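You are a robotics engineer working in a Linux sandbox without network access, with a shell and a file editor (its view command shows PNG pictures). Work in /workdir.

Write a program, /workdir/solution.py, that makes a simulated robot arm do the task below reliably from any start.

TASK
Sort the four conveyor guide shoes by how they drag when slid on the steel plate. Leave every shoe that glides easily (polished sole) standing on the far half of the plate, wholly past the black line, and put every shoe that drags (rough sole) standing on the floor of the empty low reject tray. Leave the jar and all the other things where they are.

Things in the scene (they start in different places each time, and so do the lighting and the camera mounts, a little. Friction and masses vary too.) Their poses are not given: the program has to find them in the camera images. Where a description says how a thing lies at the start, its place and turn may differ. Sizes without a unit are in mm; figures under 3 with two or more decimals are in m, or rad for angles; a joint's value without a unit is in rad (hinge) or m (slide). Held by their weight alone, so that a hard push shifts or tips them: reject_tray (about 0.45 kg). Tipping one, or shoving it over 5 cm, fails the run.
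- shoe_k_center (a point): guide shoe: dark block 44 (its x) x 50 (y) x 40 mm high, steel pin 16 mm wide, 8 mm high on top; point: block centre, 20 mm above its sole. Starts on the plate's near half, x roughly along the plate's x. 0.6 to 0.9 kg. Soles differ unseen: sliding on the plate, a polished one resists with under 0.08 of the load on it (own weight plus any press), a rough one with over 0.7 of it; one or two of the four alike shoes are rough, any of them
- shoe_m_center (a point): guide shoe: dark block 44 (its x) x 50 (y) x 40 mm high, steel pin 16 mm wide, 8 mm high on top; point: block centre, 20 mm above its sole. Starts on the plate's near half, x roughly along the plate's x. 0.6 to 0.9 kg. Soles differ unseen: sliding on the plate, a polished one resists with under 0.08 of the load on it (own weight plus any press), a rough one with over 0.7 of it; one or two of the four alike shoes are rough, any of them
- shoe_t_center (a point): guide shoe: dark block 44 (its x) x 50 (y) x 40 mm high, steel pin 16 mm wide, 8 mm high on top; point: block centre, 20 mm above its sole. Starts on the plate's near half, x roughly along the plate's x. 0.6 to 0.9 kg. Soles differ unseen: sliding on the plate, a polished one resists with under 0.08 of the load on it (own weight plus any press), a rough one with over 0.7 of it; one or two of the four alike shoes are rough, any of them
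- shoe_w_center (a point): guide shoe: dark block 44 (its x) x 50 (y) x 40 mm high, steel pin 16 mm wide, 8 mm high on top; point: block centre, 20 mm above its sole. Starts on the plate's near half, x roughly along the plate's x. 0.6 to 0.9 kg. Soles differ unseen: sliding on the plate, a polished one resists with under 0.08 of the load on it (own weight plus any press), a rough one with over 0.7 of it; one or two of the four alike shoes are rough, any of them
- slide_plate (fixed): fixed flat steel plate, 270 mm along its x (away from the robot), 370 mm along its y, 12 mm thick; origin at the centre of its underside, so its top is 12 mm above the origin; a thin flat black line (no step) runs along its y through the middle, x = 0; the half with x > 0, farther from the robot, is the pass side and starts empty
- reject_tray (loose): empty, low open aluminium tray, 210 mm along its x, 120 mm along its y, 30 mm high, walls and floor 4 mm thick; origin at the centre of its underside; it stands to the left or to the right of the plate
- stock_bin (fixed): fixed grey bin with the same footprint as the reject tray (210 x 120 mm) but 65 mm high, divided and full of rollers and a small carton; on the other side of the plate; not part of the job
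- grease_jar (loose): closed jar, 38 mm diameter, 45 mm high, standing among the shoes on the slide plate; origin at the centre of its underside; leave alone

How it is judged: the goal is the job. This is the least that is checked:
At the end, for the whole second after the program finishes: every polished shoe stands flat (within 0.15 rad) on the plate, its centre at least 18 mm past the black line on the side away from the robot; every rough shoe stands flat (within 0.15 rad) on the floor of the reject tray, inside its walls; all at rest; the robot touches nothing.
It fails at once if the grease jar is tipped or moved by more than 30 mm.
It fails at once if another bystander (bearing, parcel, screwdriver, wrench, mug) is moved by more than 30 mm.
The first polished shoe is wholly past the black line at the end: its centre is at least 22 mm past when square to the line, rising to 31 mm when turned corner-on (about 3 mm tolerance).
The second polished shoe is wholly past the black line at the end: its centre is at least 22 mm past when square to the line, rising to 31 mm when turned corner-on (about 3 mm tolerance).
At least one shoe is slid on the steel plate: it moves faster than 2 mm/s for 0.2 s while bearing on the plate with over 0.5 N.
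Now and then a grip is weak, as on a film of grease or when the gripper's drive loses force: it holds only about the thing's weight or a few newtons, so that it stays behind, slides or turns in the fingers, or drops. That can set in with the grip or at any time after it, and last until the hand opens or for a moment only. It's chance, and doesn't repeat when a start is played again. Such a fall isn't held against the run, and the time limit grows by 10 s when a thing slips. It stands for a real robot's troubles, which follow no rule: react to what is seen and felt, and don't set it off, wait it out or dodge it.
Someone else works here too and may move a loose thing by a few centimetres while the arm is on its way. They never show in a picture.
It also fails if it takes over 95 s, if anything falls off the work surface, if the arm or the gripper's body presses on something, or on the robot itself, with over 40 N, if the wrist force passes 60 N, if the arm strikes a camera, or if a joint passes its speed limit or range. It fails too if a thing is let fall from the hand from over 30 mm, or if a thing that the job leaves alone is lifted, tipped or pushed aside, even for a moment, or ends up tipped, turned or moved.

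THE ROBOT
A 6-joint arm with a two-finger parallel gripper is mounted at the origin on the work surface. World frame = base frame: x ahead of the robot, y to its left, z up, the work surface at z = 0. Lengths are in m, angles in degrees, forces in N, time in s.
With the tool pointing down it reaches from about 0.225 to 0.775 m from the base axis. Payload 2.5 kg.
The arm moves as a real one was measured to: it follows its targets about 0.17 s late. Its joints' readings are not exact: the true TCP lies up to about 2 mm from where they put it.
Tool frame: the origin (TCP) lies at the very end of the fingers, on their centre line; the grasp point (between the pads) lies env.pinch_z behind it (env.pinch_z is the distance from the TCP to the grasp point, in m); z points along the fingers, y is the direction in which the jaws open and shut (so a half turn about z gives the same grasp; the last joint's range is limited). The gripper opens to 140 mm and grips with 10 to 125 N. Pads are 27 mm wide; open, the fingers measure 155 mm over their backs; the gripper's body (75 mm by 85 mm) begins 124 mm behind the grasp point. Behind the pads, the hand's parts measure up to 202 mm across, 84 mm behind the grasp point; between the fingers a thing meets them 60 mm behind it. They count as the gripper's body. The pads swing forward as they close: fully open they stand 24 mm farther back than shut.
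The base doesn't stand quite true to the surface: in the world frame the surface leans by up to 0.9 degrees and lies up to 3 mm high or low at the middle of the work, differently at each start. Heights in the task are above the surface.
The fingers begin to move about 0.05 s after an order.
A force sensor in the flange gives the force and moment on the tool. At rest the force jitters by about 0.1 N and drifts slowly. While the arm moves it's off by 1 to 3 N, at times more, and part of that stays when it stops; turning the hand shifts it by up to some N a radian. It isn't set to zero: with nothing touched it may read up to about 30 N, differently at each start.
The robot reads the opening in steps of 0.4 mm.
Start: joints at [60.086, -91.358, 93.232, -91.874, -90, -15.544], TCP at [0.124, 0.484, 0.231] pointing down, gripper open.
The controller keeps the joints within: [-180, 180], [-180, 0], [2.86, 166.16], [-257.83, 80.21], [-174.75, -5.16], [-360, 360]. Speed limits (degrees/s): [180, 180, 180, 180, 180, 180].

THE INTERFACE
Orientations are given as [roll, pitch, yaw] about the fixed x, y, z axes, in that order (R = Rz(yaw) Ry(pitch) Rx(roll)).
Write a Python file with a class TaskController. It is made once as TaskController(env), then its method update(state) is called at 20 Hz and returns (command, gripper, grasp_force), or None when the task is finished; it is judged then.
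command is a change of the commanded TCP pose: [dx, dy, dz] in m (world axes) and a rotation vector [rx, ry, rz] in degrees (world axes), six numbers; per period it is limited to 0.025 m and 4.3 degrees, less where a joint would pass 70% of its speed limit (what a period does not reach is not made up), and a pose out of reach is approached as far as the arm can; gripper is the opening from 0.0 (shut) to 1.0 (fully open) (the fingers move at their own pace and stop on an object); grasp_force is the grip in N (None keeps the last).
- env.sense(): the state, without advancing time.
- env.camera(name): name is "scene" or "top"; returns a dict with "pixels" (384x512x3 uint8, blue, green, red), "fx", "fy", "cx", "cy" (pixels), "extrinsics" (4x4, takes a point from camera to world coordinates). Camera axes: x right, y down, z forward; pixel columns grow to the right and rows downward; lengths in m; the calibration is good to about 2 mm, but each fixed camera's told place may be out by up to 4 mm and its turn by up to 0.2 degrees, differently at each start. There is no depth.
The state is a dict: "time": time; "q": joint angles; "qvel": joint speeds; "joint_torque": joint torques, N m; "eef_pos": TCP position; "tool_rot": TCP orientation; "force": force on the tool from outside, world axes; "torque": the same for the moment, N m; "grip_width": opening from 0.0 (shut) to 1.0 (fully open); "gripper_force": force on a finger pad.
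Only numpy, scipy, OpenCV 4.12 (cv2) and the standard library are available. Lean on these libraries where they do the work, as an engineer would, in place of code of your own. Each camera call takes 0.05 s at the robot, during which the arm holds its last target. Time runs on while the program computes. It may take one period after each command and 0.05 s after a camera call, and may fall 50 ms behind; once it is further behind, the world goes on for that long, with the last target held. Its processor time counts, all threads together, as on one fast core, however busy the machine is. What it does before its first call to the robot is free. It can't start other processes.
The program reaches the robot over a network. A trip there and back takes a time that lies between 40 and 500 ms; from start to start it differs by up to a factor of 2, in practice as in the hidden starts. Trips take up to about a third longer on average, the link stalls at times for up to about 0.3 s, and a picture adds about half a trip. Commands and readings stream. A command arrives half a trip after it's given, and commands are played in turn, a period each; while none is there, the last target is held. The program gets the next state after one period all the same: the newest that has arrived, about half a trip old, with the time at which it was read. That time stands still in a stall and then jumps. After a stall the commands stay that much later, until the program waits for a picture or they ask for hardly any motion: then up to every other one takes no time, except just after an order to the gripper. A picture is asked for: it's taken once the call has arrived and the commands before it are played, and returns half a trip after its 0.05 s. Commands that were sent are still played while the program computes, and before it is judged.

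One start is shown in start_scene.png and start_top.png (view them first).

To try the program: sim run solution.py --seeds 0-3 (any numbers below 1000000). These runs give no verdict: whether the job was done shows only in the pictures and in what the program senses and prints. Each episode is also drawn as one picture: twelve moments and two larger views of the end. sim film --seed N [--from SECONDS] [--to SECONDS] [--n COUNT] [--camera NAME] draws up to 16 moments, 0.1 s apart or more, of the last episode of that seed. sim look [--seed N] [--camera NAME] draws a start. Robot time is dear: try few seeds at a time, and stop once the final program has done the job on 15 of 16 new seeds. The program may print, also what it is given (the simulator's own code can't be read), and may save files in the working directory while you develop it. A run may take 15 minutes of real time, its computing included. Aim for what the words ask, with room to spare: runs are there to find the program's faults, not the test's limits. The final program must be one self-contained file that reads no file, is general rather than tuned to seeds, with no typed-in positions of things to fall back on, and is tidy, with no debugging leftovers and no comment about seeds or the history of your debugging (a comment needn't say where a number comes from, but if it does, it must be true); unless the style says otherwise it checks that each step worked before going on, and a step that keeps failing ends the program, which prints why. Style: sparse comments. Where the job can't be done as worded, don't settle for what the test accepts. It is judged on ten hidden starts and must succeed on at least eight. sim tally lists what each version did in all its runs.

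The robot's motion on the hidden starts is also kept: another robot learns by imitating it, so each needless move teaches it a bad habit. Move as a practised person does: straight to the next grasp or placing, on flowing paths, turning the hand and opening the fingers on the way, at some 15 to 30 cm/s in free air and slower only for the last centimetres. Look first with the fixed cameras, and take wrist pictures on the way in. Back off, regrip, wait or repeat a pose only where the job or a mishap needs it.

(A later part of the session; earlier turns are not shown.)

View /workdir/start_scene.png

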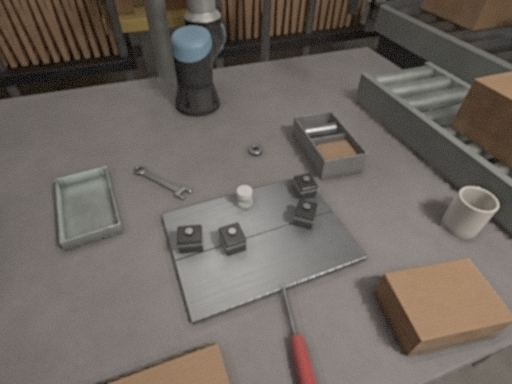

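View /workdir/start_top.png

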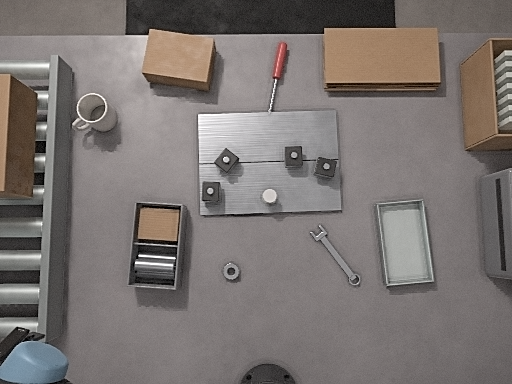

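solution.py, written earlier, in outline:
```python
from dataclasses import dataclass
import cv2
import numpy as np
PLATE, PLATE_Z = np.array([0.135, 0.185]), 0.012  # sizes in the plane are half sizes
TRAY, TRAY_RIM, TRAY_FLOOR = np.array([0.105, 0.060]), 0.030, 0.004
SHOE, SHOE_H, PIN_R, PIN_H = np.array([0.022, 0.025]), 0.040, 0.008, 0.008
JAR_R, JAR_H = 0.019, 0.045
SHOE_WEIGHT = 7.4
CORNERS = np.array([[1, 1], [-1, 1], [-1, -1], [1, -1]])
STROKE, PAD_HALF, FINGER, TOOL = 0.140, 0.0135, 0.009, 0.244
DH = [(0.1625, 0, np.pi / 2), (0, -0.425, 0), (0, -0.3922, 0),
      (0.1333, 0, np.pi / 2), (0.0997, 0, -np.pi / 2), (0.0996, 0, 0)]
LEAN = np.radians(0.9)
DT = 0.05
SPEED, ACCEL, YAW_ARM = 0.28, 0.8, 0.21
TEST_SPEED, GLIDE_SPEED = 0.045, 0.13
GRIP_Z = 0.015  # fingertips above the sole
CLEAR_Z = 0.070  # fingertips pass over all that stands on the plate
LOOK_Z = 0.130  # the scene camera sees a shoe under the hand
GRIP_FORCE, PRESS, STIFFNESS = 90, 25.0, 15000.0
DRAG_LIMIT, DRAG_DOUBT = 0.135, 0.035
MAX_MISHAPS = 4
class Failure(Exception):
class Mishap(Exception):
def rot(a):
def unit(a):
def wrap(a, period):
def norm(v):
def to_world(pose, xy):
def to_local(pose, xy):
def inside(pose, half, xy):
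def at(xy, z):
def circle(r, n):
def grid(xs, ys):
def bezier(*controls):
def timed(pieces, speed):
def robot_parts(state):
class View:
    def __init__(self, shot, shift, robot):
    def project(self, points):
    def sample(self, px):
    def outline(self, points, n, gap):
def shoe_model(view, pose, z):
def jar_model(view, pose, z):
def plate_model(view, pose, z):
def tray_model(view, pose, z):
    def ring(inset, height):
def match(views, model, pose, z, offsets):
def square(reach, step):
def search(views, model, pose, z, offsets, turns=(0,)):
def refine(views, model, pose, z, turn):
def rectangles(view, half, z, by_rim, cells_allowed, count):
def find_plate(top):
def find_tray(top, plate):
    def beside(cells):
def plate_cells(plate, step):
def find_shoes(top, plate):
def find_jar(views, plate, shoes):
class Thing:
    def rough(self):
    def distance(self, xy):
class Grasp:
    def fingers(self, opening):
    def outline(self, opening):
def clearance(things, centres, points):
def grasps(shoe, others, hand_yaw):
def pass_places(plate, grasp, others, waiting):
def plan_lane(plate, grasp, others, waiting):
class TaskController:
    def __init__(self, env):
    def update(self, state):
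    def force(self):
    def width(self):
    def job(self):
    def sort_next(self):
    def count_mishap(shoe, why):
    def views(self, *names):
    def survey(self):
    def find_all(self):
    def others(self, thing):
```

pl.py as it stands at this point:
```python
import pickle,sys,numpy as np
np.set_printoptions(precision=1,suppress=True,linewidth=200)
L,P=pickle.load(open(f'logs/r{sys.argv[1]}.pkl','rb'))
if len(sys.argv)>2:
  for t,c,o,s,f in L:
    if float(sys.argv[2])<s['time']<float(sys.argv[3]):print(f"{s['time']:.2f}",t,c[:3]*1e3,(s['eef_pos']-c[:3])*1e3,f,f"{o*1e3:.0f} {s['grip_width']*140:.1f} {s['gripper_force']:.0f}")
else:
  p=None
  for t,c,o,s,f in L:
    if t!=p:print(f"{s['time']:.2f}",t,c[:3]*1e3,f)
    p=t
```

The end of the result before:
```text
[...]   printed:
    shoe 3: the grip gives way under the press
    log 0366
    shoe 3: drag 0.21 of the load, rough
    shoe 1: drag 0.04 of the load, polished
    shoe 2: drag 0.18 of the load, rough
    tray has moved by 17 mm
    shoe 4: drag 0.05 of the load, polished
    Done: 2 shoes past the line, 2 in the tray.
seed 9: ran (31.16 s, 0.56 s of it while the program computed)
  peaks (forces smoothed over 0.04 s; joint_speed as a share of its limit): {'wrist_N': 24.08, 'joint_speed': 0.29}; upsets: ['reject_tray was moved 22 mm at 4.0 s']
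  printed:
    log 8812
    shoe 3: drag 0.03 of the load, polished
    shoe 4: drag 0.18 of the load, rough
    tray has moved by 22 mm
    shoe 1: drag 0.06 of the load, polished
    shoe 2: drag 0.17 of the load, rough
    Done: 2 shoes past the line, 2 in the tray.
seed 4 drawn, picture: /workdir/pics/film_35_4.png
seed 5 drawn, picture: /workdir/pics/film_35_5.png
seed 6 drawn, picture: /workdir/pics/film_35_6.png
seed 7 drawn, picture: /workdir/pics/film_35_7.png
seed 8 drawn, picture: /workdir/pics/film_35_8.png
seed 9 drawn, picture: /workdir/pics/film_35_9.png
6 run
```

```bash
cd /workdir; python pl.py 0003 4.0 6.8 | cut -c1-130; python pl.py 0366 | head -20
cat > ov.py <<'E'
import pickle,sys,numpy as np,cv2
import solution as S
L,P=pickle.load(open(f'logs/r{sys.argv[1]}.pkl','rb'))
ims=[]
for n,r,st,sh,things,w in P[2:]:
    v=S.View(r,sh,S.robot_parts(st));im=r['pixels'].copy();im[np.isnan(v.image),1]//=2
    im=cv2.resize(im,None,fx=2,fy=2,interpolation=cv2.INTER_CUBIC);o=[]
    for name,p,z in things:
        m={'s':S.shoe_model,'j':S.jar_model,'t':S.tray_model}[name[0]]
        g=m(v,p,z)[0]
        for q in (g[0]+g[1])/2: cv2.circle(im,tuple(((q+.5)*2).astype(int)),1,(0,255,255),-1)
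        o.append(f"{name[-1]} {S.search([v],m,p,z,S.square(.004,.002))[1]:.2f}/{S.match([v],m,p,z,np.zeros((1,2)))[1][0]:.1f}")
    print(f"{st['time']:.1f}",n,w,*o,sep='  ')
    im=im[170:620,160:900] if n=='top' else im[180:630,40:780]
    cv2.putText(im,f"{st['time']:.1f}",(5,25),0,.8,(0,255,0),2);ims.append(cv2.resize(im,None,fx=.75,fy=.75,interpolation=cv2.INTER_AREA))
while len(ims)%3:ims.append(ims[0]*0)
cv2.imwrite(f'o{sys.argv[1]}.png',np.vstack([np.hstack(ims[i:i+3]) for i in range(0,len(ims),3)]))
E
python ov.py 8815; python ov.py 0366
```

View /workdir/o8815.png

View /workdir/o0366.png

```text
4.22 grip/follow [568.2 -97.2  87.5] [-0.1  0.1 41.4] [-0.9  0.5 -1.2] 76 76.0 0
4.27 grip/follow [568.2 -97.2  78.5] [-0.1  0.1 50.2] [-1.1  0.5 -1.3] 76 76.0 0
4.32 grip/follow [568.2 -97.2  69.5] [ 0.1  0.  58.6] [-1.   0.4 -1. ] 76 76.0 0
4.36 grip/follow [568.2 -97.2  60.6] [ 0.1 -0.  66.2] [-1.2  0.8 -0.6] 76 76.0 0
4.40 grip/follow [568.2 -97.2  51.6] [ 0.2 -0.1 72.8] [-1.5  0.9 -0.2] 76 76.0 0
4.46 grip/follow [568.2 -97.2  42.9] [ 0.3 -0.1 76. ] [-1.3  0.5 -0.8] 76 76.0 0
4.52 grip/follow [568.2 -97.2  36. ] [ 0.3 -0.1 75.4] [-1.4  1.1 -0.9] 76 76.0 0
4.57 grip/follow [568.2 -97.2  31. ] [ 0.3 -0.1 72.7] [-1.4  1.8 -1.2] 76 76.0 0
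4.61 grip/follow [568.2 -97.2  28.4] [ 0.3 -0.1 68.5] [-0.6  0.7 -1. ] 76 76.0 0
4.66 grip/follow [568.2 -97.2  27. ] [ 0.3 -0.1 61.4] [-0.   1.  -1.6] 76 76.0 0
4.72 grip/arrive [568.2 -97.2  27. ] [ 0.3 -0.1 51.2] [-0.6  0.6 -2. ] 76 76.0 0
4.77 grip/arrive [568.2 -97.2  27. ] [ 0.3 -0.1 42.4] [-0.6 -0.4 -0.9] 76 76.0 0
4.81 grip/arrive [568.2 -97.2  27. ] [ 0.3 -0.1 35. ] [-0.8  0.  -0.7] 76 76.0 0
4.87 grip/arrive [568.2 -97.2  27. ] [ 0.2 -0.1 25.1] [-0.2  2.  -0.9] 76 76.0 0
4.91 grip/arrive [568.2 -97.2  27. ] [ 0.1 -0.1 18.8] [-0.8  0.7 -2.5] 76 76.0 0
4.96 grip/arrive [568.2 -97.2  27. ] [-0.  -0.  12.4] [-1.7  0.5 -2.1] 76 76.0 0
5.02 grip/close [568.2 -97.2  27. ] [-0.1  0.   7.1] [-0.8  1.  -2.3] 0 76.0 0
5.06 grip/close [568.2 -97.2  27. ] [-0.1  0.   4.4] [-1.4  1.2 -2.5] 0 76.0 0
5.12 grip/close [568.2 -97.2  27. ] [-0.1  0.   2.3] [-1.3  0.7 -2.3] 0 76.0 0
5.16 grip/close [568.2 -97.2  27. ] [-0.1  0.   1.4] [-1.1  1.  -2. ] 0 76.0 0
5.22 grip/close [568.2 -97.2  27. ] [-0.1  0.   0.7] [-0.6  0.8 -1.7] 0 64.2 0
5.27 grip/close [568.2 -97.2  27. ] [-0.   0.   0.4] [-0.8  0.5 -1.2] 0 51.6 0
5.31 slide/press [568.2 -97.2  26.6] [0.2 0.  0.8] [-15.9  -4.1  18.6] 0 42.0 50
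5.36 slide/press [568.2 -97.2  26.6] [ 0.3 -0.2  1. ] [-0.1 -0.3  7.4] 0 40.5 90
5.42 slide/press [568.2 -97.2  26.6] [ 0.3 -0.2  1. ] [-0.4 -0.   7.4] 0 40.5 90
5.47 slide/press [568.2 -97.2  26.6] [ 0.3 -0.2  1. ] [-0.8 -0.   8. ] 0 40.5 90
5.51 slide/press [568.2 -97.2  26.6] [ 0.4 -0.2  1. ] [-0.9  0.   9.6] 0 40.5 90
5.57 slide/press [568.2 -97.2  26.6] [ 0.5 -0.3  0.9] [-0.9  0.2 10.9] 0 40.5 91
5.61 slide/press [568.2 -97.2  26.6] [ 0.5 -0.3  0.9] [-0.9  0.2 11.3] 0 40.5 91
5.67 slide/press [568.2 -97.2  26.6] [ 0.6 -0.3  0.9] [-1.   0.1 11.7] 0 40.5 91
5.72 slide/press [568.2 -97.2  26.6] [ 0.6 -0.3  0.9] [-0.9  0.2 11.9] 0 40.9 91
5.77 slide/press [568.2 -97.2  26.6] [ 0.6 -0.3  0.9] [-1.   0.3 12. ] 0 40.9 91
5.80 slide/press [568.2 -97.2  26.6] [ 0.6 -0.3  0.9] [-1.1  0.1 11.9] 0 40.9 91
5.84 slide/press [568.2 -97.2  26.6] [ 0.6 -0.3  0.9] [-0.9  0.3 12. ] 0 40.9 91
5.91 slide/press [568.2 -97.2  26.6] [ 0.6 -0.3  0.9] [-1.1  0.2 12. ] 0 40.9 91
5.96 slide/press [568.2 -97.2  26.6] [ 0.6 -0.3  0.9] [-1.1  0.5 12.2] 0 40.9 91
6.02 slide/press [568.2 -97.2  26.6] [ 0.6 -0.3  0.9] [-1.   0.3 12.2] 0 40.9 91
6.06 slide/press [568.2 -97.2  26.6] [ 0.6 -0.3  0.9] [-1.   0.3 11.9] 0 40.9 91
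6.12 slide/press [568.2 -97.2  26.6] [ 0.6 -0.3  0.9] [-1.2  0.3 12. ] 0 40.9 91
6.16 slide/press/release [568.2 -97.2  27.5] [ 0.6 -0.3  0. ] [-1.1  0.3 11.9] 62 40.9 91
6.21 slide/press/release [568.2 -97.2  27.5] [ 0.6 -0.3  0. ] [-1.   0.3 11.9] 62 40.9 91
6.26 slide/press/release [568.2 -97.2  27.5] [ 0.6 -0.3  0. ] [-1.   0.3 12. ] 62 40.9 91
6.31 slide/press/release [568.2 -97.2  27.5] [ 0.6 -0.3  0. ] [-0.9  0.1 11.5] 62 40.9 91
6.37 slide/press/follow [568.2 -97.2  27. ] [ 0.  -0.  -0.1] [-0.5 -0.6  0.8] 62 52.7 0
6.41 slide/press/close [568.2 -97.2  27. ] [-0.  0.  0.] [ 0.1 -0.8  1. ] 0 61.1 0
6.46 slide/press/close [568.2 -97.2  27. ] [ 0.  -0.   0.2] [-0.3 -0.7  0.9] 0 61.9 0
6.52 slide/press/close [568.2 -97.2  27. ] [ 0.  -0.   0.3] [-0.1 -0.5  1.1] 0 61.9 0
6.56 slide/press/close [568.2 -97.2  27. ] [ 0.  -0.   0.3] [-0.2 -0.5  1.2] 0 61.9 0
6.60 slide/press/close [568.2 -97.2  27. ] [ 0.  -0.   0.3] [-0.  -0.4  1.1] 0 54.2 0
6.67 slide/press [568.2 -97.2  25.2] [ 0.2 -0.1  2.2] [ 3.2 -1.2 -2.3] 0 40.5 90
6.72 slide/press [568.2 -97.2  25.2] [ 0.3 -0.2  2.3] [0.6 0.1 4.3] 0 40.5 90
6.75 slide/press [568.2 -97.2  25.2] [ 0.3 -0.2  2.3] [0.7 0.2 4.8] 0 40.5 90
0.00 approach [124.9 483.7 231.1] None
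3.42 grip/follow [620.8  57.5 128.6] [0. 0. 0.]
4.62 grip/arrive [620.8  57.5  27. ] [ 1.7 -0.3 -0.4]
4.78 grip/close [620.8  57.5  27. ] [ 1.4 -0.4 -1.8]
5.07 slide/press [620.8  57.5  27. ] [-7.2  0.9 24.6]
5.92 slide/press/release [620.8  57.5  27.5] [0.7 0.3 4.9]
6.12 slide/press/follow [620.8  57.5  27. ] [ 0.1 -0.6  0.1]
6.17 slide/press/close [620.8  57.5  27. ] [ 0.2 -0.6  0.2]
6.42 slide/press [620.8  57.5  26.1] [-6.5 -0.4 11.9]
6.62 slide/feel [623.1  57.6  26.1] [-2.8  0.8 14.2]
7.31 carry/follow [652.3  58.3  26.6] [-5.8  0.3 21.1]
9.62 carry/touch_down [597.2 289.6  25.3] [-1.5  0.3 -7.2]
10.51 release [597.2 289.6  19.9] [-4.1 -0.2  3. ]
10.72 approach [597.2 289.6  20.9] [-1.5  0.3 -0.5]
12.72 grip/follow [613.6 -48.9 128.6] [0. 0. 0.]
13.88 grip/arrive [613.6 -48.9  27. ] [-0.9 -0.5 -0.3]
14.03 grip/close [613.6 -48.9  27. ] [-1.4  0.3 -0.4]
14.32 slide/press [613.6 -48.9  26.1] [ 9.2 -1.3 11.6]
14.68 slide/feel [615.3 -47.4  26. ] [-0.4  0.3 14.1]
15.42 slide [641.1 -24.1  25.4] [-0.  -0.8 18. ]
3.6  scene  ['approach']  1 0.33/1.0  2 0.32/1.0  3 0.36/1.0  4 0.35/0.9  r 0.30/1.0  y 0.24/1.0
8.0  scene  ['approach']  1 0.35/1.0  2 0.33/1.0  3 0.42/1.0  4 0.39/1.0  r 0.34/1.0  y 0.24/1.0
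10.4  top  ['carry']  1 0.16/0.2  2 0.46/0.9  3 0.46/1.0  4 0.00/0.0  r 0.00/0.0  y 0.43/0.8
11.9  top  ['carry']  1 0.47/1.0  2 0.42/1.0  3 0.45/1.0  4 0.00/0.0  r 0.62/1.0  y 0.22/0.3
15.8  scene  ['approach']  1 0.08/1.0  2 0.34/0.9  3 0.40/1.0  4 0.33/1.0  r 0.08/0.0  y 0.25/1.0
16.0  scene  ['approach']  1 0.14/0.8  2 0.34/0.9  3 0.41/1.0  4 0.33/1.0  r 0.03/0.0  y 0.25/1.0
16.2  scene  ['approach']  1 0.37/0.9  2 0.34/0.9  3 0.40/1.0  4 0.33/1.0  r 0.03/0.0  y 0.25/1.0
21.2  scene  ['approach']  1 0.36/1.0  2 0.43/1.0  3 0.41/1.0  4 0.33/1.0  r 0.31/1.0  y 0.25/1.0
23.3  top  ['carry']  1 0.00/0.0  2 0.45/1.0  3 0.45/1.0  4 0.41/1.0  r 0.58/0.9  y 0.42/1.0
25.8  top  ['carry']  1 0.00/0.0  2 0.44/1.0  3 0.44/1.0  4 0.46/0.8  r 0.60/1.0  y 0.13/0.2
28.8  scene  ['job']  1 0.31/1.0  2 0.39/1.0  3 0.38/1.0  4 0.33/1.0  r 0.37/1.0  y 0.24/1.0
29.0  top  ['job']  1 0.00/0.0  2 0.44/1.0  3 0.44/1.0  4 0.45/0.6  r 0.59/1.0  y 0.16/0.3
3.8  scene  ['approach']  1 0.32/1.0  2 0.41/1.0  3 0.35/1.0  4 0.36/1.0  r 0.30/0.3  y 0.32/0.9
7.5  top  ['carry']  1 0.00/0.0  2 0.00/0.0  3 0.00/0.0  4 0.00/0.0  r 0.42/0.5  y 0.45/1.0
9.1  top  ['carry']  1 0.50/1.0  2 0.52/1.0  3 0.00/0.0  4 0.50/1.0  r 0.00/0.0  y 0.04/0.2
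13.1  scene  ['approach']  1 0.32/1.0  2 0.41/1.0  3 0.38/1.0  4 0.15/0.6  r 0.56/1.0  y 0.07/1.0
17.9  scene  ['approach']  1 0.38/1.0  2 0.40/0.9  3 0.36/1.0  4 0.37/0.9  r 0.55/1.0  y 0.08/1.0
20.3  top  ['carry']  1 0.53/1.0  2 0.00/0.0  3 0.45/1.0  4 0.49/0.9  r 0.57/1.0  y 0.16/1.0
23.2  top  ['carry']  1 0.52/1.0  2 0.01/0.0  3 0.40/0.6  4 0.50/1.0  r 0.00/0.0  y 0.25/0.3
27.7  scene  ['approach']  1 0.38/1.0  2 0.29/1.0  3 0.31/1.0  4 0.36/1.0  r 0.55/1.0  y 0.32/1.0
32.3  scene  ['job']  1 0.38/1.0  2 0.28/1.0  3 0.31/1.0  4 0.37/0.7  r 0.55/1.0  y 0.32/1.0
32.5  top  ['job']  1 0.52/0.9  2 0.51/1.0  3 0.45/1.0  4 0.00/0.0  r 0.62/1.0  y 0.43/1.0
```

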